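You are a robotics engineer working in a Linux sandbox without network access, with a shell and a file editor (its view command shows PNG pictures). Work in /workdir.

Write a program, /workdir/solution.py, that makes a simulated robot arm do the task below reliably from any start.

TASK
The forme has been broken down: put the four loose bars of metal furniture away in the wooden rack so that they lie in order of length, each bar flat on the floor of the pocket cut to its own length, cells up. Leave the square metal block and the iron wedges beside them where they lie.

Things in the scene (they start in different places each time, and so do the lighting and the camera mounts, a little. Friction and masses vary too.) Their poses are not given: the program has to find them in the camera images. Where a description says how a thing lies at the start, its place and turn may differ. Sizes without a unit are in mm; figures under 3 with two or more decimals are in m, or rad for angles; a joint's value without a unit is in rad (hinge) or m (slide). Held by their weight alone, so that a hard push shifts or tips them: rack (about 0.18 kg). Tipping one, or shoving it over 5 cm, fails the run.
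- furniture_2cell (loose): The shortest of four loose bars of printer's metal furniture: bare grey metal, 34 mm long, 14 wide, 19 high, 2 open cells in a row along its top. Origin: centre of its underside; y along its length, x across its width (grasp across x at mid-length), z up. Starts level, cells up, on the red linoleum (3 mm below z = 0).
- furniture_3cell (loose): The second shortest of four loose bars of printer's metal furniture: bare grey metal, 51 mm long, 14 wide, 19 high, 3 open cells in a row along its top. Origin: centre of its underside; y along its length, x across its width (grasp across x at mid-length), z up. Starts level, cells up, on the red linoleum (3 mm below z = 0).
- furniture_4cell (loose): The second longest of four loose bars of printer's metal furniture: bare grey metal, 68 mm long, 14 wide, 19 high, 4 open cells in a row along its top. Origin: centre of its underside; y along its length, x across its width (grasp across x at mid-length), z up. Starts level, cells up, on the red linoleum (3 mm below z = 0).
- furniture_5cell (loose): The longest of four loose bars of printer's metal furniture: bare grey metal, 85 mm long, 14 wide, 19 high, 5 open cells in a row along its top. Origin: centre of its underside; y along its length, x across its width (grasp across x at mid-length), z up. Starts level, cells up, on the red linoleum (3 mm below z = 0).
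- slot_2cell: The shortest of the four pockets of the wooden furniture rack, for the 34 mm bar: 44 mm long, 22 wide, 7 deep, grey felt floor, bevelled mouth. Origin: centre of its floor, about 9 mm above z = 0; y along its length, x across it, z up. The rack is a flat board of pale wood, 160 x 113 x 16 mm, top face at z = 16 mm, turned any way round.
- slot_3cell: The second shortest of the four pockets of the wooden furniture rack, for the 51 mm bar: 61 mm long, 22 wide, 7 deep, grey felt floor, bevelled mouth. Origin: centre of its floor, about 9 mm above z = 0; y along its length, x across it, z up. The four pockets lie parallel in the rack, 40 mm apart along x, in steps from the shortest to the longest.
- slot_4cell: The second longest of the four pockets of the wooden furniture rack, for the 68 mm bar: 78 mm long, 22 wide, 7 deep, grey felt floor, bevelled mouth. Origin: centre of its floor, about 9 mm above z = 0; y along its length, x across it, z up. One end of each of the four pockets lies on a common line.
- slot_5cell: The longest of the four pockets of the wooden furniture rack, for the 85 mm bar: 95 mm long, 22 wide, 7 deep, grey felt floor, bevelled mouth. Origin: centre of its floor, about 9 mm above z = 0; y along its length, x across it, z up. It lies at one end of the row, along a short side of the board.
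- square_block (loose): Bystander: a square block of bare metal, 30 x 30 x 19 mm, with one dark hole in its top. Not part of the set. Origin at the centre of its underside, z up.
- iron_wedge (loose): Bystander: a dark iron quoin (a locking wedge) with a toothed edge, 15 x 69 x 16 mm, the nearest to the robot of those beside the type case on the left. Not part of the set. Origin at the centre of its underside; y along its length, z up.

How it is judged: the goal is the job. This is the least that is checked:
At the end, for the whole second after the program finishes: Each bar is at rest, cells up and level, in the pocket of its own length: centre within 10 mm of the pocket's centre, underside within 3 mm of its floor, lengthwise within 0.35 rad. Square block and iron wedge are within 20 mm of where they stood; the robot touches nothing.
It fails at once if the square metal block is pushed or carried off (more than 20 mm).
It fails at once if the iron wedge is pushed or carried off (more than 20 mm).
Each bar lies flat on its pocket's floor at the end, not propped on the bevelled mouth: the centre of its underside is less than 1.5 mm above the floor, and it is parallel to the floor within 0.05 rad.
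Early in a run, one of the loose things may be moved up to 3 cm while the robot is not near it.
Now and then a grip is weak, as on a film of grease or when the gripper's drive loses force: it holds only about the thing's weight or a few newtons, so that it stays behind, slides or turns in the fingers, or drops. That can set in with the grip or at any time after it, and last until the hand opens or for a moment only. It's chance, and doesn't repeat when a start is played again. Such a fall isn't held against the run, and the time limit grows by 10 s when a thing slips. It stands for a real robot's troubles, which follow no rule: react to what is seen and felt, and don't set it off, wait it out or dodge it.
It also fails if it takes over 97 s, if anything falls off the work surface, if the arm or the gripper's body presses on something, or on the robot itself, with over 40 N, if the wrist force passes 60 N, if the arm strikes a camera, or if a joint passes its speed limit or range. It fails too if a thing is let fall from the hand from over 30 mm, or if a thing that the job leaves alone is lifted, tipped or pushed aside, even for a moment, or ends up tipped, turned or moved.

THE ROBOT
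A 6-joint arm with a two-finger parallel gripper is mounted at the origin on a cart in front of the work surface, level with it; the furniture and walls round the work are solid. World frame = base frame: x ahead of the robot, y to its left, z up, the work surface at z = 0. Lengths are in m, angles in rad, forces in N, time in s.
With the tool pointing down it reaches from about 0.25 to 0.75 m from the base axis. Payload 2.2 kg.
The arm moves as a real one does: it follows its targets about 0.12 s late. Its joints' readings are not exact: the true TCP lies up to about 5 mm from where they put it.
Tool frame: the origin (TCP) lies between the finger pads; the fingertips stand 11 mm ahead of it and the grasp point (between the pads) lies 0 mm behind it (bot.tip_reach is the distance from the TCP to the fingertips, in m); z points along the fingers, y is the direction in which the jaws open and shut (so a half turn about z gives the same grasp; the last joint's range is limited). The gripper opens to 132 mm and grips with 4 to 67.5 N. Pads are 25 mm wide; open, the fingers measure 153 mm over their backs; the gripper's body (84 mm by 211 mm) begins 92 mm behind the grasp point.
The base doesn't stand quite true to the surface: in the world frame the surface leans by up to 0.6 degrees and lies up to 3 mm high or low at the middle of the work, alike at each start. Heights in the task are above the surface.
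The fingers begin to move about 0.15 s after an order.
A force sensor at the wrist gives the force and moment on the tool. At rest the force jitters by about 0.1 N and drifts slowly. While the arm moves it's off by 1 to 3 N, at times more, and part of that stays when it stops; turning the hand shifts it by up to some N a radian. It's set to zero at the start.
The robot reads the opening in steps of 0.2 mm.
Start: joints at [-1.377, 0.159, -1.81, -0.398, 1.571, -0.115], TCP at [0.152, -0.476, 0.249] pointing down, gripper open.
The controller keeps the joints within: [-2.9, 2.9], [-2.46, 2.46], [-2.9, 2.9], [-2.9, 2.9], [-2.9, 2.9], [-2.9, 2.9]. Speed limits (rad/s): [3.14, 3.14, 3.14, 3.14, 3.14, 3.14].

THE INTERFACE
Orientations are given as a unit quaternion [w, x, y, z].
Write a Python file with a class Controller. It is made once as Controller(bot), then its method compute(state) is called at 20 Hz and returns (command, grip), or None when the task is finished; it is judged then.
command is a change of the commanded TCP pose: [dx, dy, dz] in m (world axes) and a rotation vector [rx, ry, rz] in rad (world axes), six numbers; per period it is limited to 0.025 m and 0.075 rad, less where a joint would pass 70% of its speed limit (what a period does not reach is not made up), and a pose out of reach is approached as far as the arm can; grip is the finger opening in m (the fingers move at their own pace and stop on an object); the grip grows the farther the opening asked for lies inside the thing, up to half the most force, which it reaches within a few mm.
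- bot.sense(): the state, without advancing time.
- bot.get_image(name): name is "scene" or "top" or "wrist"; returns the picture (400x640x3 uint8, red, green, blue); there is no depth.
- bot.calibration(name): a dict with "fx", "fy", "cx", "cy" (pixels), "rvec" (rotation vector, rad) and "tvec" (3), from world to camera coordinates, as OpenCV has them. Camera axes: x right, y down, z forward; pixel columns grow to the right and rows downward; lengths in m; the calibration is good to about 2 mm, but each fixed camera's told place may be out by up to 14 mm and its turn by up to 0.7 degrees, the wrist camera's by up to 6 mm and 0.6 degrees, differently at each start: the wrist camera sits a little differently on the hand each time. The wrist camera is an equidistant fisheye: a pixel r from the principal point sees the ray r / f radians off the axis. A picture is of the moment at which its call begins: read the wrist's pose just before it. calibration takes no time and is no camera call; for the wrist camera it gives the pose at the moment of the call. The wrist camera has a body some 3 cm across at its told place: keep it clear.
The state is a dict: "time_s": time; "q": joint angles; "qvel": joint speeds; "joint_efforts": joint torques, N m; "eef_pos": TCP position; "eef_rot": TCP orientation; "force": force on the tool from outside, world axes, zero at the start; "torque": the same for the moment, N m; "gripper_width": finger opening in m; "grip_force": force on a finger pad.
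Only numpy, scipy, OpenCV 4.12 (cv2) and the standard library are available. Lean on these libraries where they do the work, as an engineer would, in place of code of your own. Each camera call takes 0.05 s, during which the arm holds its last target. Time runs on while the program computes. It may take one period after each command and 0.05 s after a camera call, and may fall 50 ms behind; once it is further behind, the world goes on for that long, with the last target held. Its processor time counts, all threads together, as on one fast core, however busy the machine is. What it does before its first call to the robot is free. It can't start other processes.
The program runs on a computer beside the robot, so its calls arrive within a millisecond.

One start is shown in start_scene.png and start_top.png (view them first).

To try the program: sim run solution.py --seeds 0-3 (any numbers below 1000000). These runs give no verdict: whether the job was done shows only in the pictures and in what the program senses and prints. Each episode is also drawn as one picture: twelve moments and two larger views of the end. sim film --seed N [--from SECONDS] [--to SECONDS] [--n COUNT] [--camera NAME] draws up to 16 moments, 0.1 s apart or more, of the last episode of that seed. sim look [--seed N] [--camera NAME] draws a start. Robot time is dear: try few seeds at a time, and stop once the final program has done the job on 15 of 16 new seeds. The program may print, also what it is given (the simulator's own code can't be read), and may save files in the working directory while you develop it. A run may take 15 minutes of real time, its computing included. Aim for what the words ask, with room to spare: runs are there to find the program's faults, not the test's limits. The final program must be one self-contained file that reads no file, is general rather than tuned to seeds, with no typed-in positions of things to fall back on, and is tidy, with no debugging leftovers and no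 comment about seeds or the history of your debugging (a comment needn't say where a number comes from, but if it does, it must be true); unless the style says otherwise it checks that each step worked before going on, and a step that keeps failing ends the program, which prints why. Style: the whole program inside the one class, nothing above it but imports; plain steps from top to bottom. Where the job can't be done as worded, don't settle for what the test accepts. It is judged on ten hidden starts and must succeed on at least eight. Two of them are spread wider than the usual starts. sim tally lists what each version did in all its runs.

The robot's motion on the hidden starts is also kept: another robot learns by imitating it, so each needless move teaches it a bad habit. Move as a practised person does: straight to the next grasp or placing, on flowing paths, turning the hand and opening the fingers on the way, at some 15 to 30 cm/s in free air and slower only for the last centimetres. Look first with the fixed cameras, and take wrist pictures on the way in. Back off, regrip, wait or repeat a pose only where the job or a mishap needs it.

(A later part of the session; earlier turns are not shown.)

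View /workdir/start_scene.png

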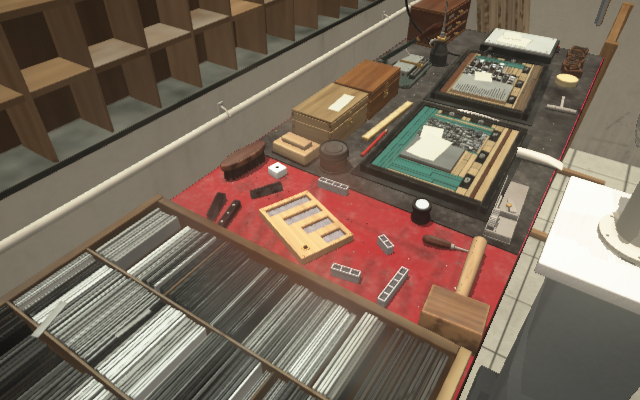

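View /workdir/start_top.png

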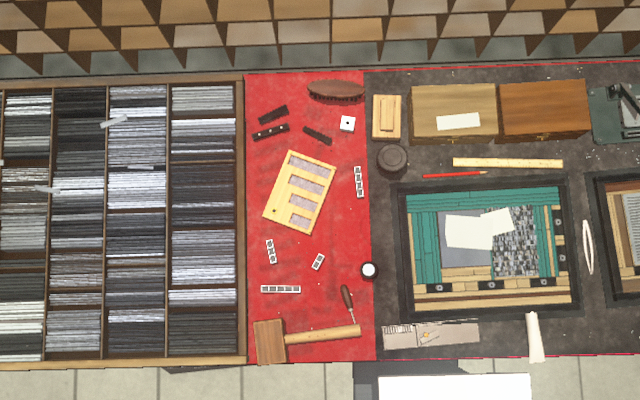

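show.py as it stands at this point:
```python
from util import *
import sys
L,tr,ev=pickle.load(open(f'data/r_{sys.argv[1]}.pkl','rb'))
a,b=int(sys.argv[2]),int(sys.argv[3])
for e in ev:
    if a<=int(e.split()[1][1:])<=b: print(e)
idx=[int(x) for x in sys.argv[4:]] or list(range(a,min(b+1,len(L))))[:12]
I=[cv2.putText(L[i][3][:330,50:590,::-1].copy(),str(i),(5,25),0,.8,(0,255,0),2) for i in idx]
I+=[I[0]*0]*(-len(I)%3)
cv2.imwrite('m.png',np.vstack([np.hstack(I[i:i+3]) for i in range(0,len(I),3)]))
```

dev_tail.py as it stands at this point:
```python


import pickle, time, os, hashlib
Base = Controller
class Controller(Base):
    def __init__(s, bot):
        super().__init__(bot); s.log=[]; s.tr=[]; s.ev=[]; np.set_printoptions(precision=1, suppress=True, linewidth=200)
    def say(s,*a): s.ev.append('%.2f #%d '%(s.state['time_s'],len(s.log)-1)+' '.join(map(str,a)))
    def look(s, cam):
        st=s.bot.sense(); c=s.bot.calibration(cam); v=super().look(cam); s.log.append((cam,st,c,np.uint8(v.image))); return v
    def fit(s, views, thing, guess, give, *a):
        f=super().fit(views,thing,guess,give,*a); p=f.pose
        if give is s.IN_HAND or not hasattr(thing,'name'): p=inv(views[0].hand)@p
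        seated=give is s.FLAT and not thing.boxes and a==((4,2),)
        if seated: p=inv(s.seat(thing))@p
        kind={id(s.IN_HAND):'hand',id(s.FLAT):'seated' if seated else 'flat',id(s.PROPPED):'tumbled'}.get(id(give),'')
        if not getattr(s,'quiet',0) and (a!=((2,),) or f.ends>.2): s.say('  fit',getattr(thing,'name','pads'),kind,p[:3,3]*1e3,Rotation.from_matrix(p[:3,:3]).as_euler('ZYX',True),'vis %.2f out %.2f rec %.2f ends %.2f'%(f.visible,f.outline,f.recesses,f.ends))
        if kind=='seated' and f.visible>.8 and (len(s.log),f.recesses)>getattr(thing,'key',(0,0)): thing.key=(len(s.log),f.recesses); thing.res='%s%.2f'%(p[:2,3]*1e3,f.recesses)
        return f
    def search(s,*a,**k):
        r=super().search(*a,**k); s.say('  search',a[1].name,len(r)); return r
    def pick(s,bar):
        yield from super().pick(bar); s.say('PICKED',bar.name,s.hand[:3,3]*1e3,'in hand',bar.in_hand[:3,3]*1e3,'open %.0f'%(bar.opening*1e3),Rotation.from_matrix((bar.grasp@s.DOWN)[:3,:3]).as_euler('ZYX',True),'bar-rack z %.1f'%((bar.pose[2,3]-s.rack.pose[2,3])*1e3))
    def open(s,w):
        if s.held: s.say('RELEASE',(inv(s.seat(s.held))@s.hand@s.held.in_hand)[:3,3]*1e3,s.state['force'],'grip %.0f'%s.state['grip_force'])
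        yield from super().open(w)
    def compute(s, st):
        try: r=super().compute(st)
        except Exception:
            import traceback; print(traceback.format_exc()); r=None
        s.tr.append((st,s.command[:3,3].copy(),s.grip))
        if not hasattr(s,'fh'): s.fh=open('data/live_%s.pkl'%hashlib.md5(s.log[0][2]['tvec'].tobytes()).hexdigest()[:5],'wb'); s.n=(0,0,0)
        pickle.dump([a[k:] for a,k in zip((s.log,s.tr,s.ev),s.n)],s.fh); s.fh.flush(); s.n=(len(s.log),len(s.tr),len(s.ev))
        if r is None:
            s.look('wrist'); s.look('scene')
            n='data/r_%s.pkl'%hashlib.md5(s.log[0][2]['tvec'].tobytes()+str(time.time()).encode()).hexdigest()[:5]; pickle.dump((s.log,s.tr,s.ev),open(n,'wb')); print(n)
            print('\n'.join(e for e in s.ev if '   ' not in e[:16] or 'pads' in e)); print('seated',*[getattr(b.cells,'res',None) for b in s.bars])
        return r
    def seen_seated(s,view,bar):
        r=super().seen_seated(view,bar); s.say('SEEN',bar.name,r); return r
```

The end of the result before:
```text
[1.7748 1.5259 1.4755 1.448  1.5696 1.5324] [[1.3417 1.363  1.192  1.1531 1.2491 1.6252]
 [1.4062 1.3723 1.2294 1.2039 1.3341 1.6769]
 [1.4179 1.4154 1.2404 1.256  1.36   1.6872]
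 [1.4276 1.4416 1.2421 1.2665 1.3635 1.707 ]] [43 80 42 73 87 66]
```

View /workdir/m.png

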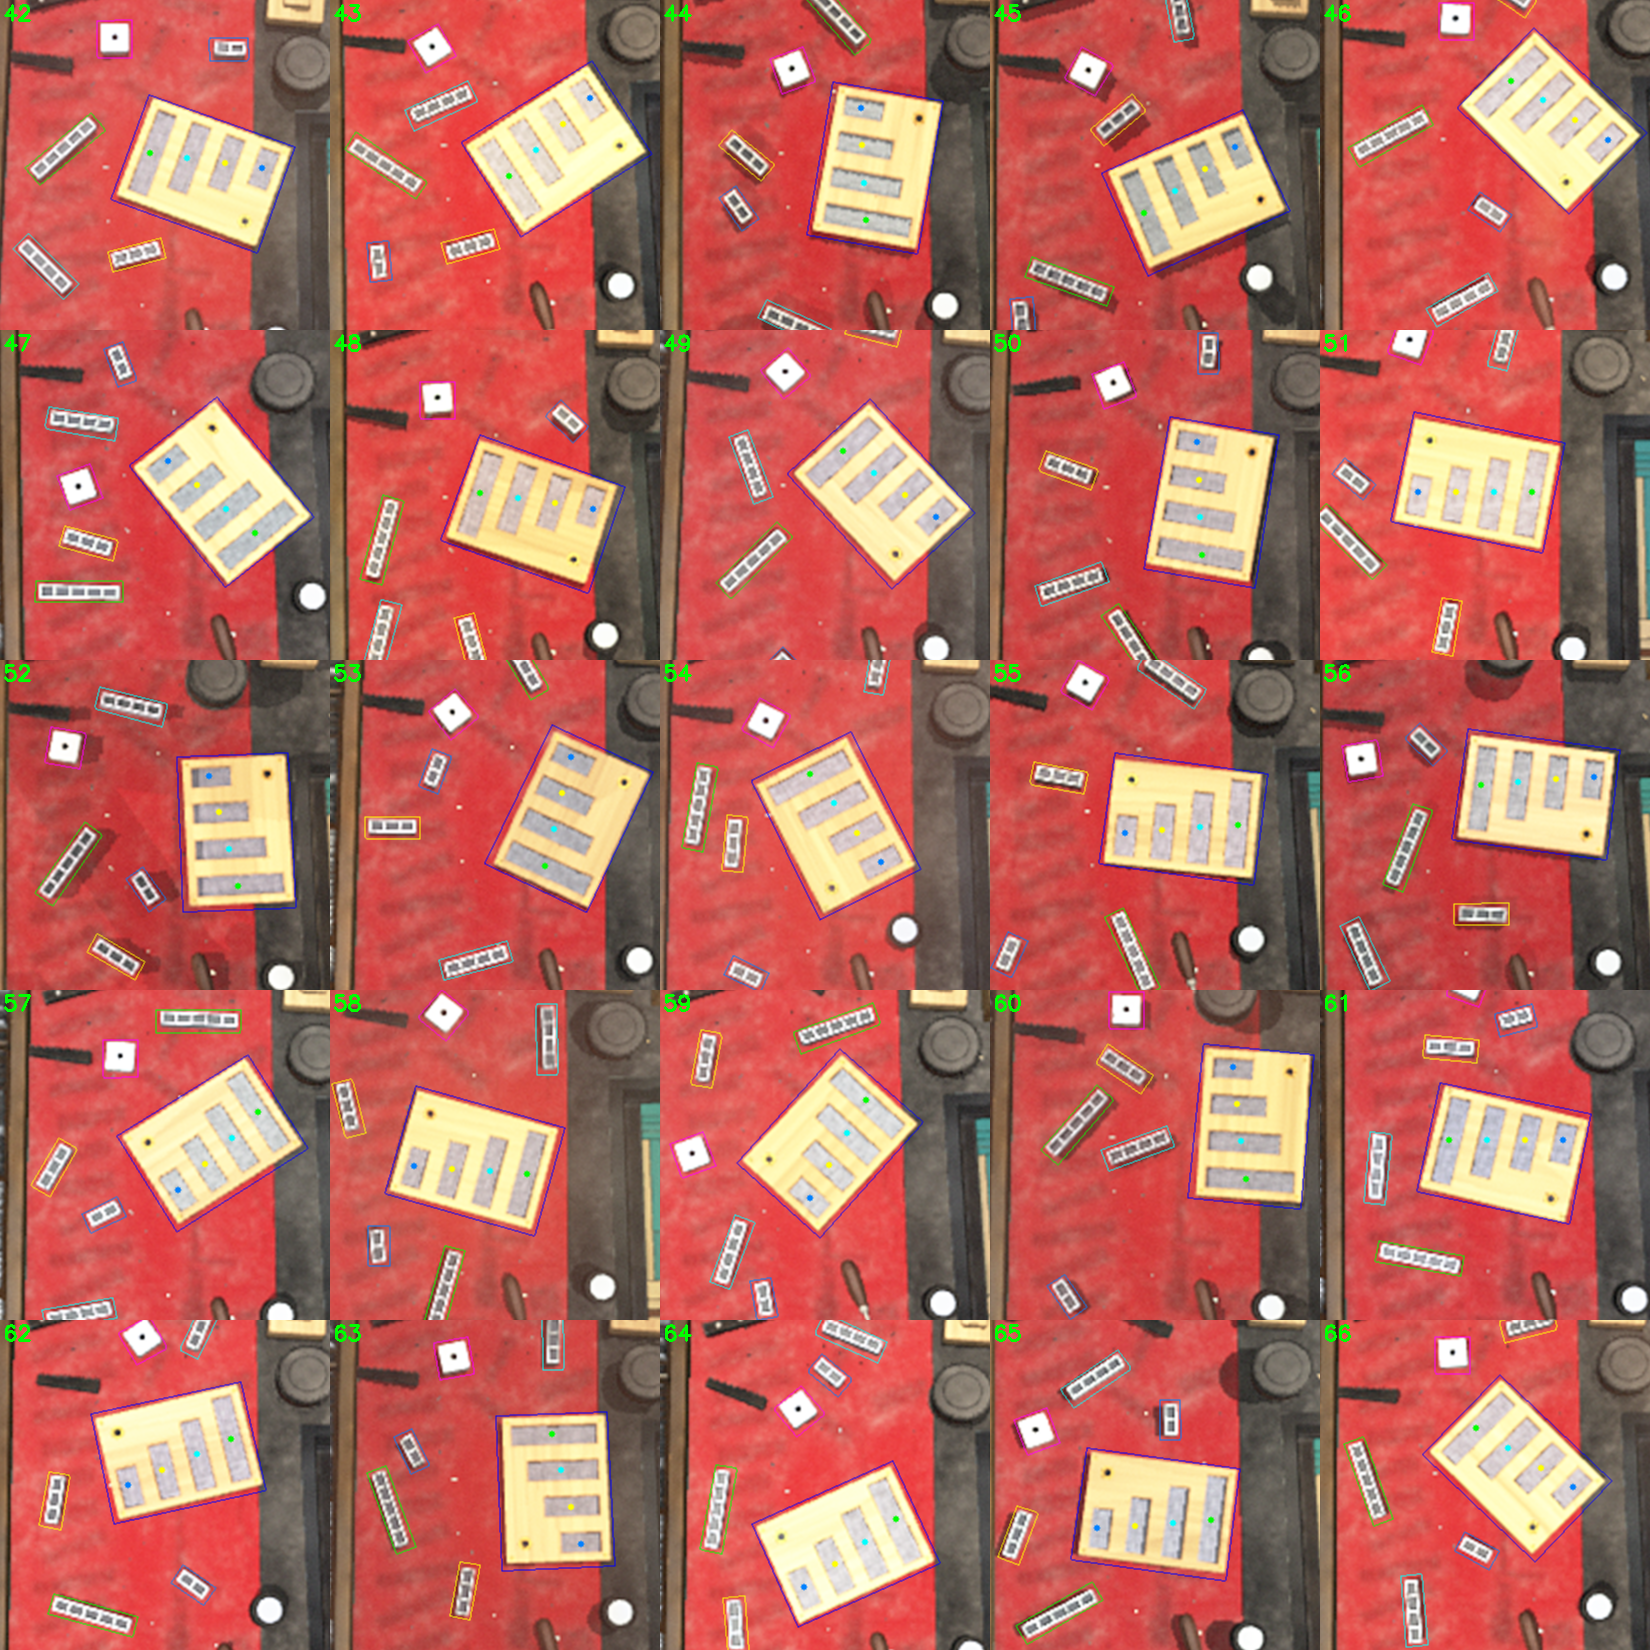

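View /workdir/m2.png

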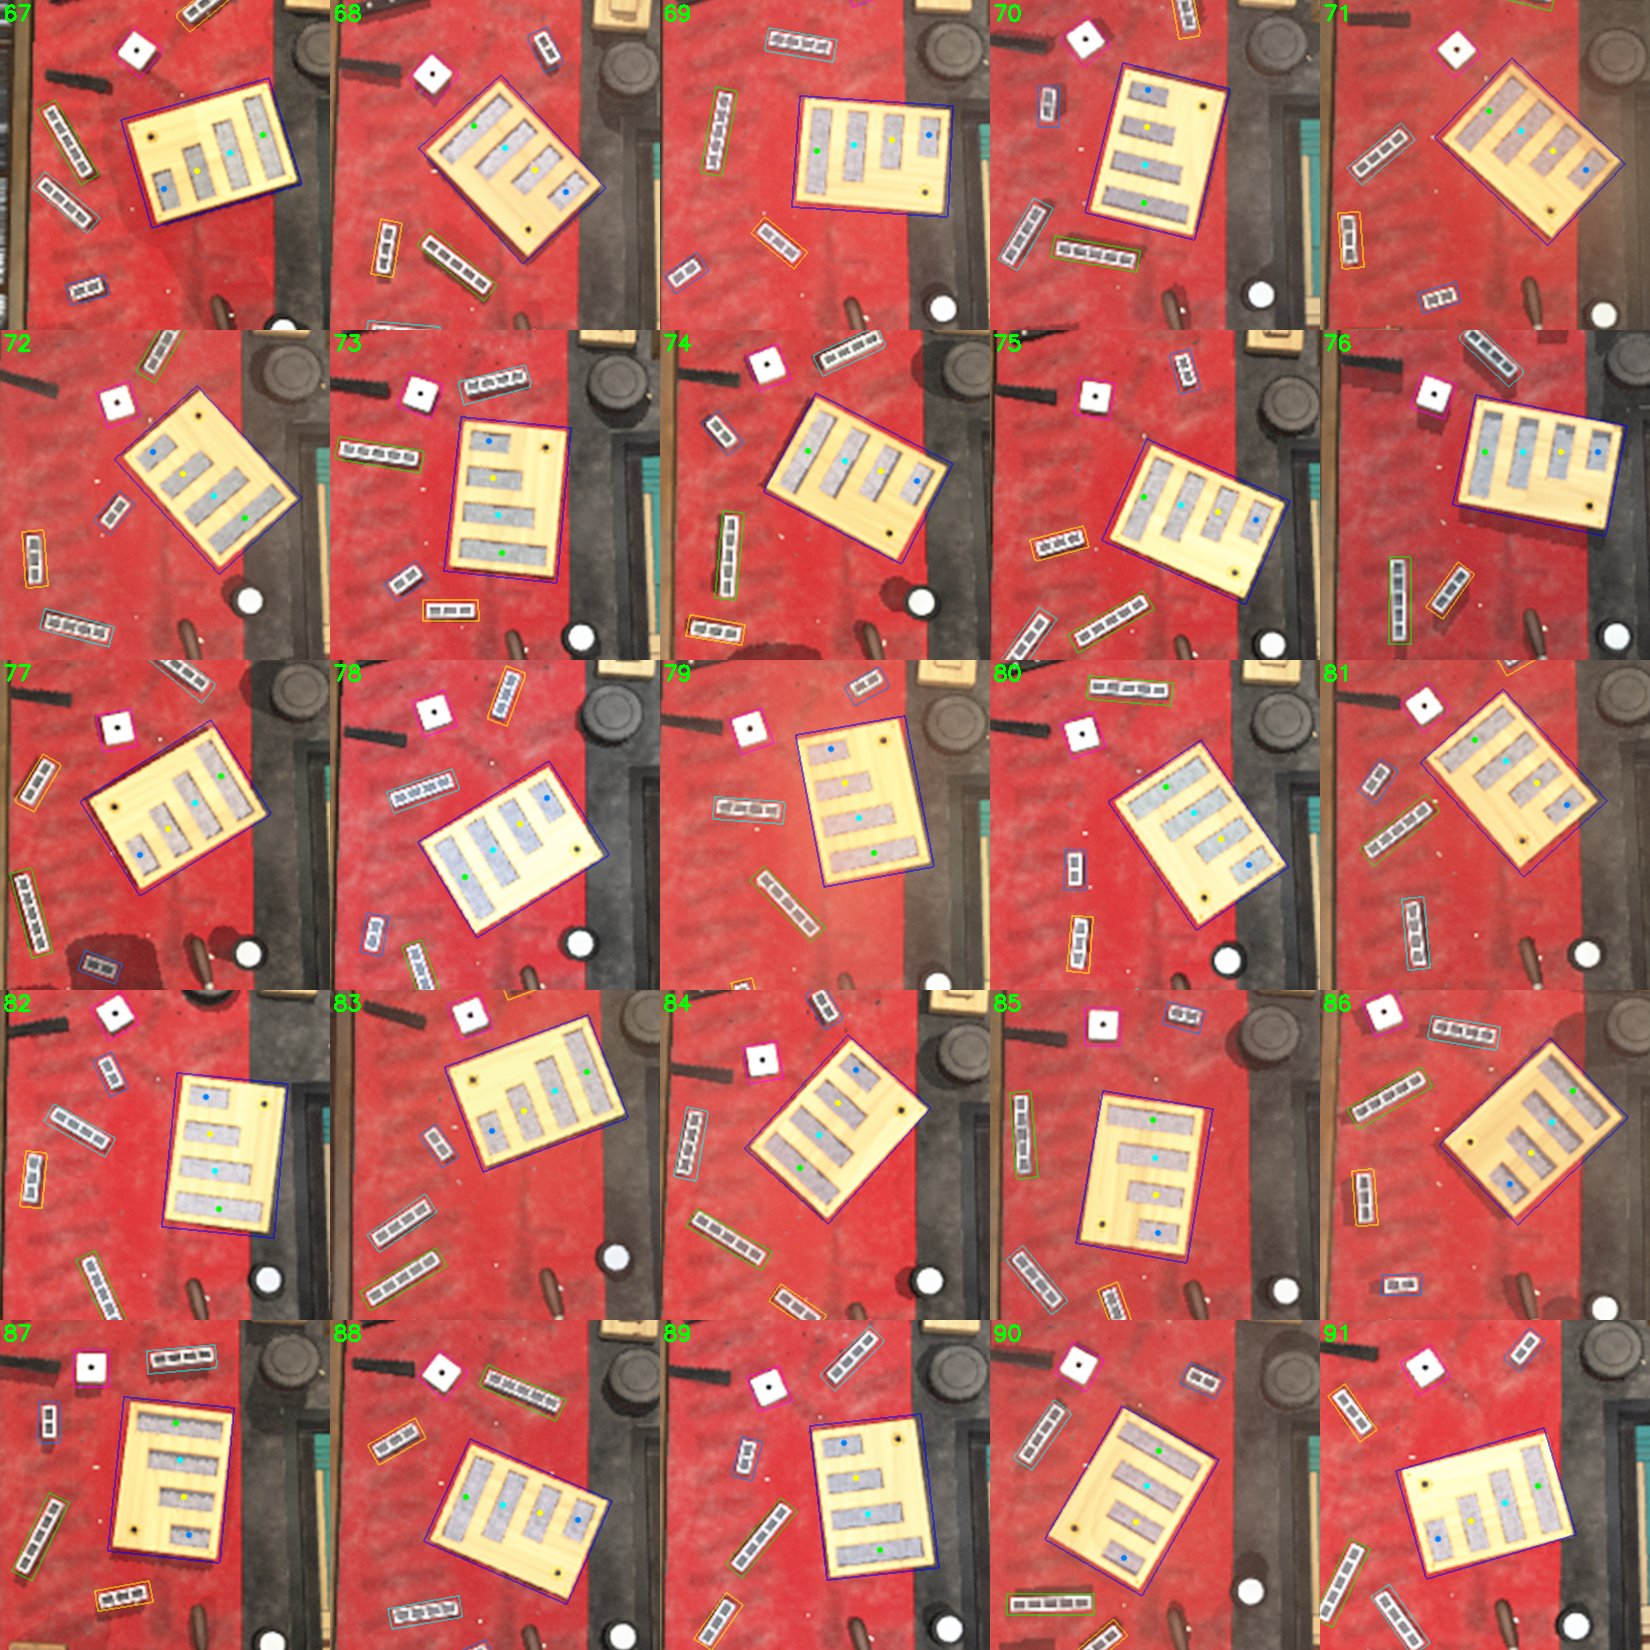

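```bash
cd /workdir && sed -i "s/ or 'pads' in e))/ or 'pads  ' in e))/" dev_tail.py; cat solution.py dev_tail.py > dev.py; sim run dev.py --seeds 42,54,71,77,79 | grep -v "SEEN.*True"
```

```text
seed 42: ran (25.18 s, 0.18 s of it while the program computed)
  peaks (forces smoothed over 0.04 s; joint_speed as a share of its limit): {'wrist_N': 11.99, 'joint_speed': 0.58}
  printed:
    All four bars lie in their pockets.
    data/r_4e50f.pkl
    0.00 #1   fit pads  [ 0.5 -0.6 -2.6] [-0.1  0.2 -0.2] vis 1.00 out 1.00 rec 0.00 ends 1.00
    4.93 #5 PICKED 2-cell bar [631.9 188.9  14.7] in hand [-0.4  0.  12.5] open 28 [180.    0.    2.3] bar-rack z -1.1
    7.18 #8 RELEASE [0.3 0.9 2. ] [-2.3 -0.5 10.5] grip 34
    10.58 #14 PICKED 3-cell bar [375.1 294.4  15.5] in hand [ 0.2  0.  12.5] open 28 [180.   0.   0.] bar-rack z 0.9
    12.73 #17 RELEASE [-0.9 -0.4  0.3] [-2.3 -0.   7.9] grip 34
    15.38 #21 PICKED 4-cell bar [387.  383.8  15.8] in hand [ 0.1  0.  12.5] open 28 [ 0.  0. -0.] bar-rack z 0.5
    17.78 #24 RELEASE [-0.2  0.6 -0.7] [-2.9 -0.6  7.2] grip 34
    20.33 #28 PICKED 5-cell bar [516.  368.3  15.8] in hand [-0.3  0.  12.5] open 28 [180.   0.   0.] bar-rack z 0.2
    22.23 #30 RELEASE [ 0.5  1.2 -1.7] [-0.7 -0.3  2.6] grip 34
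    22.48 #31 SEEN 5-cell bar None
    seated [-0.   0.2]0.94 [-0.6 -0.2]1.00 [-1.2 -1. ]0.79 [1.  0.8]0.70
seed 54: ran (25.56 s, 0.21 s of it while the program computed)
  peaks (forces smoothed over 0.04 s; joint_speed as a share of its limit): {'wrist_N': 10.2, 'joint_speed': 0.64}
  printed:
    All four bars lie in their pockets.
    data/r_3c06c.pkl
    0.00 #1   fit pads  [ 1.2 -1.6  1.8] [ 0.2  0.1 -0. ] vis 1.00 out 1.00 rec 0.00 ends 1.00
    4.91 #5 PICKED 2-cell bar [322.4 346.5  14.9] in hand [-0.2  0.  12.5] open 28 [ 0.  0. -0.] bar-rack z 2.3
    7.11 #8 RELEASE [-0.7  0.2 -1. ] [-1.7  0.2  8.2] grip 34
    10.66 #12 PICKED 3-cell bar [467.4 360.8  14.8] in hand [-0.7  0.  12.9] open 28 [180.   0.   0.] bar-rack z 0.6
    12.91 #15 RELEASE [-0.6  0.7 -1.2] [-1.9 -0.2  7.5] grip 34
    15.66 #19 PICKED 5-cell bar [508.2 400.4  14.5] in hand [ 0.5  0.  12.5] open 27 [180.   0.   0.] bar-rack z 0.7
    17.81 #22 RELEASE [-1.4  1.2 -0.9] [-1.  -0.4  3.7] grip 34
    18.06 #23 SEEN 5-cell bar None
    20.61 #26 PICKED 4-cell bar [646.2 179.3  14. ] in hand [31.4  0.  14.6] open 19 [180.   -2.9   0. ] bar-rack z 0.0
    22.86 #29 RELEASE [-0.5  0.9 -1.3] [-0.4  0.1  5.5] grip 34
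    seated [-1.8  0.2]1.00 [-0.6 -0.1]1.00 [-1.1 -0.1]1.00 [-1.3 -0.3]1.00
seed 71: ran (27.0 s, 0.1 s of it while the program computed)
  peaks (forces smoothed over 0.04 s; joint_speed as a share of its limit): {'wrist_N': 12.48, 'joint_speed': 0.52}
  printed:
    5.2 s, 2-cell bar: it slipped from the fingers.
    All four bars lie in their pockets.
    data/r_62ebc.pkl
    0.00 #1   fit pads  [-1.2  1.8 -1.8] [ 0.   0.  -0.3] vis 1.00 out 1.00 rec 0.00 ends 1.00
    4.80 #5 PICKED 2-cell bar [322.1 310.6  16.2] in hand [-0.5  0.  12.5] open 28 [180.   0.   0.] bar-rack z 1.7
    7.20 #8 PICKED 2-cell bar [318.9 309.2  16. ] in hand [-0.5  0.  12.4] open 28 [180.   0.   0.] bar-rack z 1.7
    9.30 #11 RELEASE [-1.4 -0.9  2.6] [-2.9 -0.2 10.7] grip 34
    11.90 #15 PICKED 5-cell bar [666.2 233.7  14.8] in hand [-0.8  0.  13.6] open 99 [-90.  -11.5   0. ] bar-rack z -0.8
    14.15 #18 RELEASE [ 0.7  0.7 -0.1] [-1.7 -0.1  5. ] grip 34
    17.15 #22 PICKED 4-cell bar [451.1 373.   15. ] in hand [ 0.3  0.  12.4] open 28 [ 0.  0. -0.] bar-rack z 1.5
    19.15 #25 RELEASE [ 0.1  1.3 -1. ] [-1.   0.1  2.1] grip 34
    22.10 #30 PICKED 3-cell bar [385.  401.6  16.1] in hand [ 9.4  0.  12.4] open 63 [90.  0.  0.] bar-rack z 0.5
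    24.35 #33 RELEASE [0.2 1.2 0.2] [-1.2  0.5  2.2] grip 18
    seated [0.8 0.4]1.00 [0.2 0.5]1.00 [-0.   1.3]1.00 [-0.9 -1.4]1.00
seed 77: ran (25.63 s, 0.28 s of it while the program computed)
  peaks (forces smoothed over 0.04 s; joint_speed as a share of its limit): {'wrist_N': 9.34, 'joint_speed': 0.56}
  printed:
    All four bars lie in their pockets.
    data/r_79920.pkl
    0.00 #1   fit pads  [-1.  -0.4 -3.2] [ 0.2 -0.  -0.2] vis 1.00 out 0.99 rec 0.00 ends 0.98
    5.02 #5 PICKED 2-cell bar [312.8 330.6  16.1] in hand [-0.1  0.  12.4] open 28 [ 0.  0. -0.] bar-rack z 2.3
    7.22 #8 RELEASE [-0.5 -0.7 -1.8] [-1.  -1.2  5.6] grip 34
    10.12 #12 PICKED 5-cell bar [362.6 402.5  16.8] in hand [ 9.5  0.  12.8] open 22 [ 0.  0. -0.] bar-rack z 0.4
    12.63 #16 RELEASE [-0.7 -2.   1.7] [-1.3 -0.8  8.3] grip 34
    15.23 #20 PICKED 4-cell bar [643.7 239.7  14.7] in hand [-0.6  0.  13. ] open 28 [ 0.  -5.7 -0. ] bar-rack z -0.6
    17.23 #23 RELEASE [-1.1 -0.3 -0.6] [-1.4 -0.7  4.7] grip 34
    20.58 #29 PICKED 3-cell bar [517.7 400.2  15.7] in hand [-0.3  0.  12.5] open 28 [180.   0.   0.] bar-rack z 0.4
    22.93 #32 RELEASE [-0.9 -0.6 -1.4] [-1.9 -0.4  6.8] grip 34
    seated [-0.4 -3.2]0.94 [-0.8 -0.2]1.00 [-0.1 -1.6]1.00 [ 0.4 -1.1]1.00
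seed 79: ran (24.96 s, 0.16 s of it while the program computed)
  peaks (forces smoothed over 0.04 s; joint_speed as a share of its limit): {'wrist_N': 8.62, 'joint_speed': 0.56}
  printed:
    10.1 s, 2-cell bar: it slipped from the fingers.
    All four bars lie in their pockets.
    data/r_a4dbd.pkl
    0.00 #1   fit pads  [-3.5  0.4  0.1] [0.4 0.  0. ] vis 1.00 out 1.00 rec 0.00 ends 1.00
    4.71 #5 PICKED 3-cell bar [306.8 326.5  17. ] in hand [-0.1  0.  12.6] open 28 [ 0.  0. -0.] bar-rack z 1.4
    7.26 #9 RELEASE [ 0.6 -0.2  0.9] [-2.2  0.   5.2] grip 34
    9.66 #12 PICKED 2-cell bar [660.4 207.1  15.9] in hand [ 1.3  0.  13.9] open 28 [-0.  14.3 -0. ] bar-rack z -0.3
    11.76 #15 PICKED 2-cell bar [657.8 206.   15.7] in hand [ 1.4  0.  13.8] open 28 [-0.  14.3 -0. ] bar-rack z -0.5
    13.61 #17 RELEASE [ 0.6 -0.9 -2.2] [-1.8 -0.7  4.5] grip 34
    15.76 #20 PICKED 4-cell bar [519.3 331.4  15.6] in hand [ 0.1  0.  12.5] open 28 [ 0.  0. -0.] bar-rack z 0.2
    17.56 #22 RELEASE [ 0.5 -0.8  1.2] [-2.4 -0.1  7.2] grip 34
    20.11 #25 PICKED 5-cell bar [401.8 263.9  15.8] in hand [ 0.2  0.  12.4] open 28 [ 0.  0. -0.] bar-rack z 1.3
    22.26 #27 RELEASE [0.6 0.3 1.4] [-2.1  0.1  2.3] grip 34
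    seated [0.7 0.9]1.00 [ 0.5 -0. ]1.00 [0.7 0. ]0.95 [-0.5 -0.8]0.70
seed 42 drawn, picture: /workdir/pics/film_32_42.png
seed 54 drawn, picture: /workdir/pics/film_32_54.png
seed 71 drawn, picture: /workdir/pics/film_32_71.png
seed 77 drawn, picture: /workdir/pics/film_32_77.png
seed 79 drawn, picture: /workdir/pics/film_32_79.png
5 run
```

```bash
cd /workdir && python3 - <<'E'
import pickle,cv2,numpy as np
rows=[]
for n,idx in (('3c06c',(24,25,26)),('62ebc',(28,29,30)),('79920',(11,12,17))):
    L=pickle.load(open(f'data/r_{n}.pkl','rb'))[0]
    rows.append(np.hstack([L[i][3][:340,50:590,::-1] for i in idx]))
cv2.imwrite('m.png',np.vstack(rows))
E
python3 show.py 79920 9 17 >o.txt; cat o.txt | head -40; python3 - <<'E'
import pickle,cv2,numpy as np
rows=[]
for n,idx in (('3c06c',(24,25,26)),('62ebc',(28,29,30)),('79920',(11,12,17))):
    L=pickle.load(open(f'/workdir/data/r_{n}.pkl','rb'))[0]
    rows.append(np.hstack([L[i][3][:340,50:590,::-1] for i in idx]))
cv2.imwrite('/workdir/m.png',np.vstack(rows))
E
```

View /workdir/m.png

```text
7.47 #9   fit rack  [486.7 222.    3.5] [30.1  0.   0. ] vis 0.86 out 1.00 rec 0.91 ends 0.86
7.47 #9   fit 2-cell bar seated [ 0.7 -1.3  0. ] [-0.8  0.   0. ] vis 1.00 out 0.00 rec 0.88 ends 0.93
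7.47 #9   fit 2-cell bar seated [ 0.5 -1.3  0. ] [-0.7  0.   0. ] vis 1.00 out 0.00 rec 0.75 ends 0.57
7.47 #9   fit 2-cell bar seated [ 1.  -1.3  0. ] [-0.7  0.   0. ] vis 1.00 out 0.00 rec 0.88 ends 0.71
7.47 #9   fit 2-cell bar seated [ 1.  -1.3  0. ] [-0.7  0.   0. ] vis 1.00 out 0.00 rec 0.90 ends 0.71
7.47 #9 SEEN 2-cell bar True
8.22 #10   fit 5-cell bar  [367.  390.5   9.2] [16.2  0.   0. ] vis 1.00 out 0.00 rec 0.26 ends 0.00
8.22 #10   search 5-cell bar 4
8.22 #10   fit 5-cell bar  [372.  405.8   3.7] [16.3  0.   0. ] vis 1.00 out 0.67 rec 0.31 ends 0.52
8.22 #10   fit 5-cell bar  [364.9 438.6   6.2] [98.2  0.   0. ] vis 1.00 out 0.27 rec 0.08 ends 0.31
8.22 #10   fit 5-cell bar  [384.4 441.1  10.1] [128.3   0.    0. ] vis 1.00 out 0.16 rec 0.14 ends 0.12
8.22 #10   fit 5-cell bar  [405.8 448.4  14.7] [90.3  0.   0. ] vis 1.00 out 0.28 rec 0.05 ends 0.17
8.47 #11   fit 5-cell bar  [366.9 390.8   9.1] [17.1  0.   0. ] vis 0.46 out 0.00 rec 0.33 ends 0.00
8.72 #12   fit 5-cell bar  [372.2 392.5   9.9] [16.2  0.   0. ] vis 0.96 out 0.23 rec 0.30 ends 0.15
8.72 #12   search 5-cell bar 4
8.72 #12   fit 5-cell bar  [371.4 405.2   1.6] [16.  0.  0.] vis 0.68 out 1.00 rec 0.98 ends 0.94
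8.72 #12   fit 5-cell bar  [356.2 400.6   5.5] [15.8  0.   0. ] vis 0.58 out 0.66 rec 0.84 ends 0.08
8.72 #12   fit 5-cell bar  [388.1 409.9   3.1] [16.1  0.   0. ] vis 0.82 out 0.67 rec 0.74 ends 0.00
8.72 #12   fit 5-cell bar  [404.4 414.6   3.2] [16.3  0.   0. ] vis 0.95 out 0.54 rec 0.57 ends 0.02
8.72 #12   fit 5-cell bar flat [371.8 405.1   4. ] [15.9  0.   0. ] vis 0.67 out 0.99 rec 1.00 ends 0.94
10.12 #12 PICKED 5-cell bar [362.6 402.5  16.8] in hand [ 9.5  0.  12.8] open 22 [ 0.  0. -0.] bar-rack z 0.4
11.02 #13   fit 5-cell bar hand [ 9.1  0.1 15.3] [  0.1   0.  180. ] vis 0.75 out 1.00 rec 0.99 ends 1.00
11.02 #13   fit rack  [490.  217.8   4.4] [30.2  0.   0. ] vis 1.00 out 0.75 rec 0.75 ends 0.67
11.42 #14   fit 5-cell bar hand [ 9.2  0.1 15. ] [  0.    0.1 179.9] vis 0.75 out 0.67 rec 1.00 ends 0.76
11.42 #14   fit rack  [488.1 220.6   8.8] [30.3  0.   0. ] vis 0.77 out 0.63 rec 0.57 ends 0.21
11.42 #14   search rack 4
11.42 #14   fit rack  [488.2 220.6   8.8] [30.3  0.   0. ] vis 0.77 out 0.63 rec 0.53 ends 0.17
11.42 #14   fit rack  [509.2 184.2   4. ] [30.3  0.   0. ] vis 0.82 out 0.43 rec 0.38 ends 0.47
11.42 #14   fit rack  [529.4 149.8   4.1] [30.4  0.   0. ] vis 0.93 out 0.30 rec 0.24 ends 0.33
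11.42 #14   fit rack  [545.2 268.6   5.1] [-166.6    0.     0. ] vis 0.98 out 0.09 rec 0.04 ends 0.05
11.68 #15   fit 5-cell bar hand [ 8.9  0.1 14.6] [ -0.   -1.2 179.9] vis 0.76 out 0.84 rec 0.92 ends 0.76
11.68 #15   fit rack  [488.9 219.7   8.1] [30.2  0.   0. ] vis 0.74 out 0.85 rec 0.66 ends 0.33
11.83 #16   fit 5-cell bar hand [ 9.2  0.1 13.6] [  0.1  -0.7 179.9] vis 0.75 out 0.49 rec 0.96 ends 0.59
11.83 #16   fit rack  [487.5 221.6   3. ] [30.  0.  0.] vis 0.76 out 0.95 rec 0.86 ends 0.81
12.63 #16 RELEASE [-0.7 -2.   1.7] [-1.3 -0.8  8.3] grip 34
12.88 #17   fit rack  [486.8 222.6   2.2] [30.  0.  0.] vis 0.73 out 1.00 rec 0.85 ends 0.44
12.88 #17   fit 5-cell bar seated [-0.5 -3.3  0. ] [-0.2  0.   0. ] vis 1.00 out 0.00 rec 0.89 ends 0.71
12.88 #17   fit 5-cell bar seated [-0.6  3.   0. ] [1.1 0.  0. ] vis 0.98 out 0.00 rec 0.11 ends 0.00
12.88 #17   fit 5-cell bar seated [-0.4 -3.3  0. ] [-0.2  0.   0. ] vis 1.00 out 0.00 rec 0.94 ends 0.93
12.88 #17   fit 5-cell bar seated [-0.4  3.   0. ] [0.7 0.  0. ] vis 1.00 out 0.00 rec 0.13 ends 0.07
```

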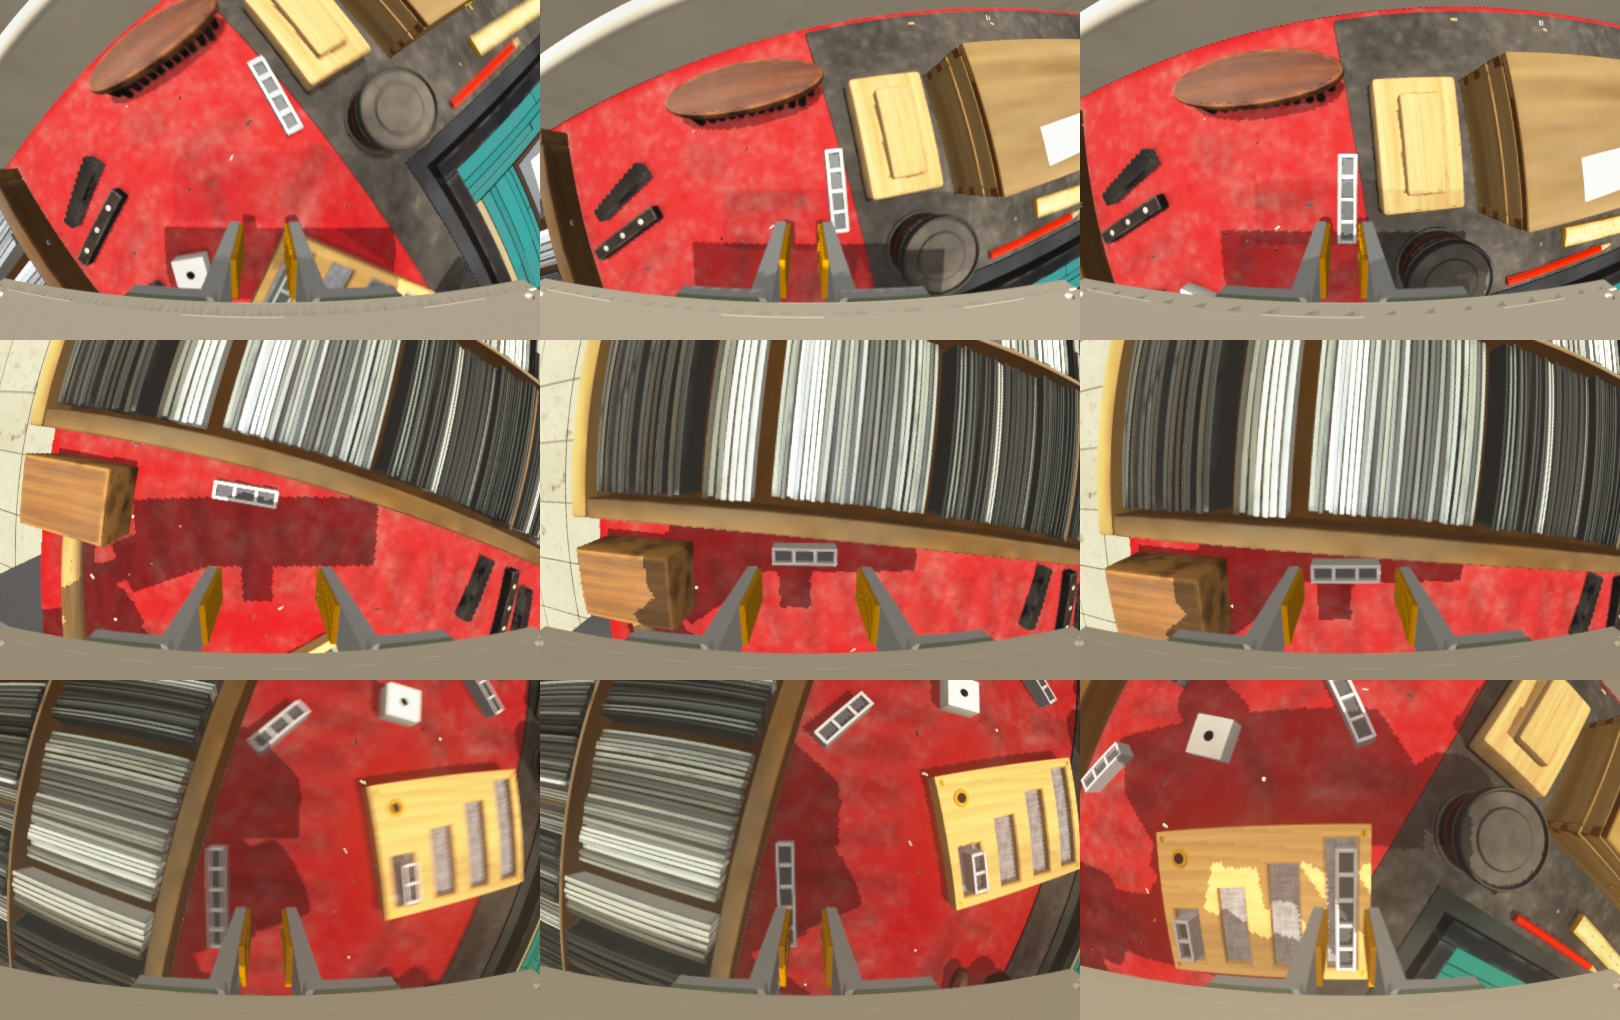

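```bash
cd /workdir && python3 -m pyflakes solution.py; awk 'length>120{print FNR}' solution.py; md5sum solution.py; sim run solution.py --seeds 1000-1003
```

```text
45e6d13ab123ac8d66915c9b9b4c53d0  solution.py
seed 1000: ran (26.03 s, 0.18 s of it while the program computed)
  peaks (forces smoothed over 0.04 s; joint_speed as a share of its limit): {'wrist_N': 7.36, 'joint_speed': 0.53}
  printed:
    14.9 s, 4-cell bar: it slipped from the fingers.
    All four bars lie in their pockets.
seed 1001: ran (24.47 s, 0.12 s of it while the program computed)
  peaks (forces smoothed over 0.04 s; joint_speed as a share of its limit): {'wrist_N': 7.02, 'joint_speed': 0.56}
  printed:
    All four bars lie in their pockets.
seed 1002: ran (26.6 s, 0.45 s of it while the program computed)
  peaks (forces smoothed over 0.04 s; joint_speed as a share of its limit): {'wrist_N': 10.82, 'joint_speed': 0.53}
  printed:
    All four bars lie in their pockets.
seed 1003: ran (24.28 s, 0.18 s of it while the program computed)
  peaks (forces smoothed over 0.04 s; joint_speed as a share of its limit): {'wrist_N': 10.66, 'joint_speed': 0.49}
  printed:
    All four bars lie in their pockets.
seed 1000 drawn, picture: /workdir/pics/film_36_1000.png
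seed 1001 drawn, picture: /workdir/pics/film_36_1001.png
seed 1002 drawn, picture: /workdir/pics/film_36_1002.png
seed 1003 drawn, picture: /workdir/pics/film_36_1003.png
4 run
```

View /workdir/pics/film_36_1000.png

```bash
cd /workdir && md5sum solution.py; sim tally | tail -4; python3 -c "
import cv2; print(cv2.imread('pics/film_36_1000.png').shape)"
```

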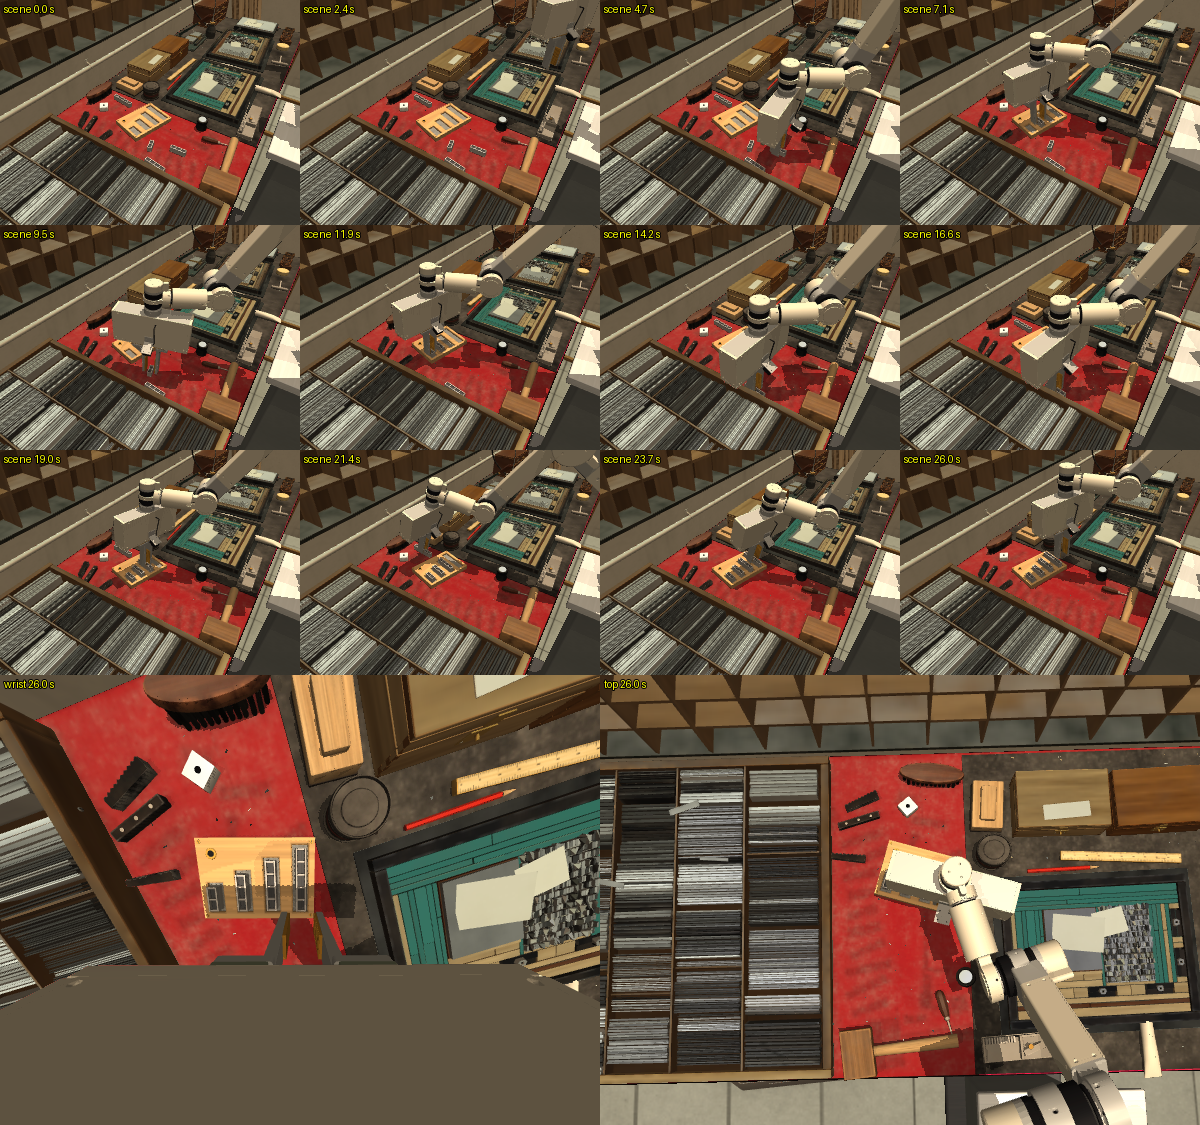

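```text
45e6d13ab123ac8d66915c9b9b4c53d0  solution.py
version 15, dev.py: 1 runs, on seeds 5; peak wrist force 13 N, highest fall 7 mm, largest shift of a thing to be left alone 0 mm
version 16, dev.py: 3 runs, on seeds 40-42; peak wrist force 12 N, highest fall 0 mm, largest shift of a thing to be left alone 0 mm
version 17, dev.py: 5 runs, on seeds 42,54,71,77,79; peak wrist force 12 N, highest fall 0 mm, largest shift of a thing to be left alone 0 mm
version 18, solution.py as it stands: 4 runs, on seeds 1000-1003; peak wrist force 11 N, highest fall 0 mm, largest shift of a thing to be left alone 0 mm
(1125, 1200, 3)
```

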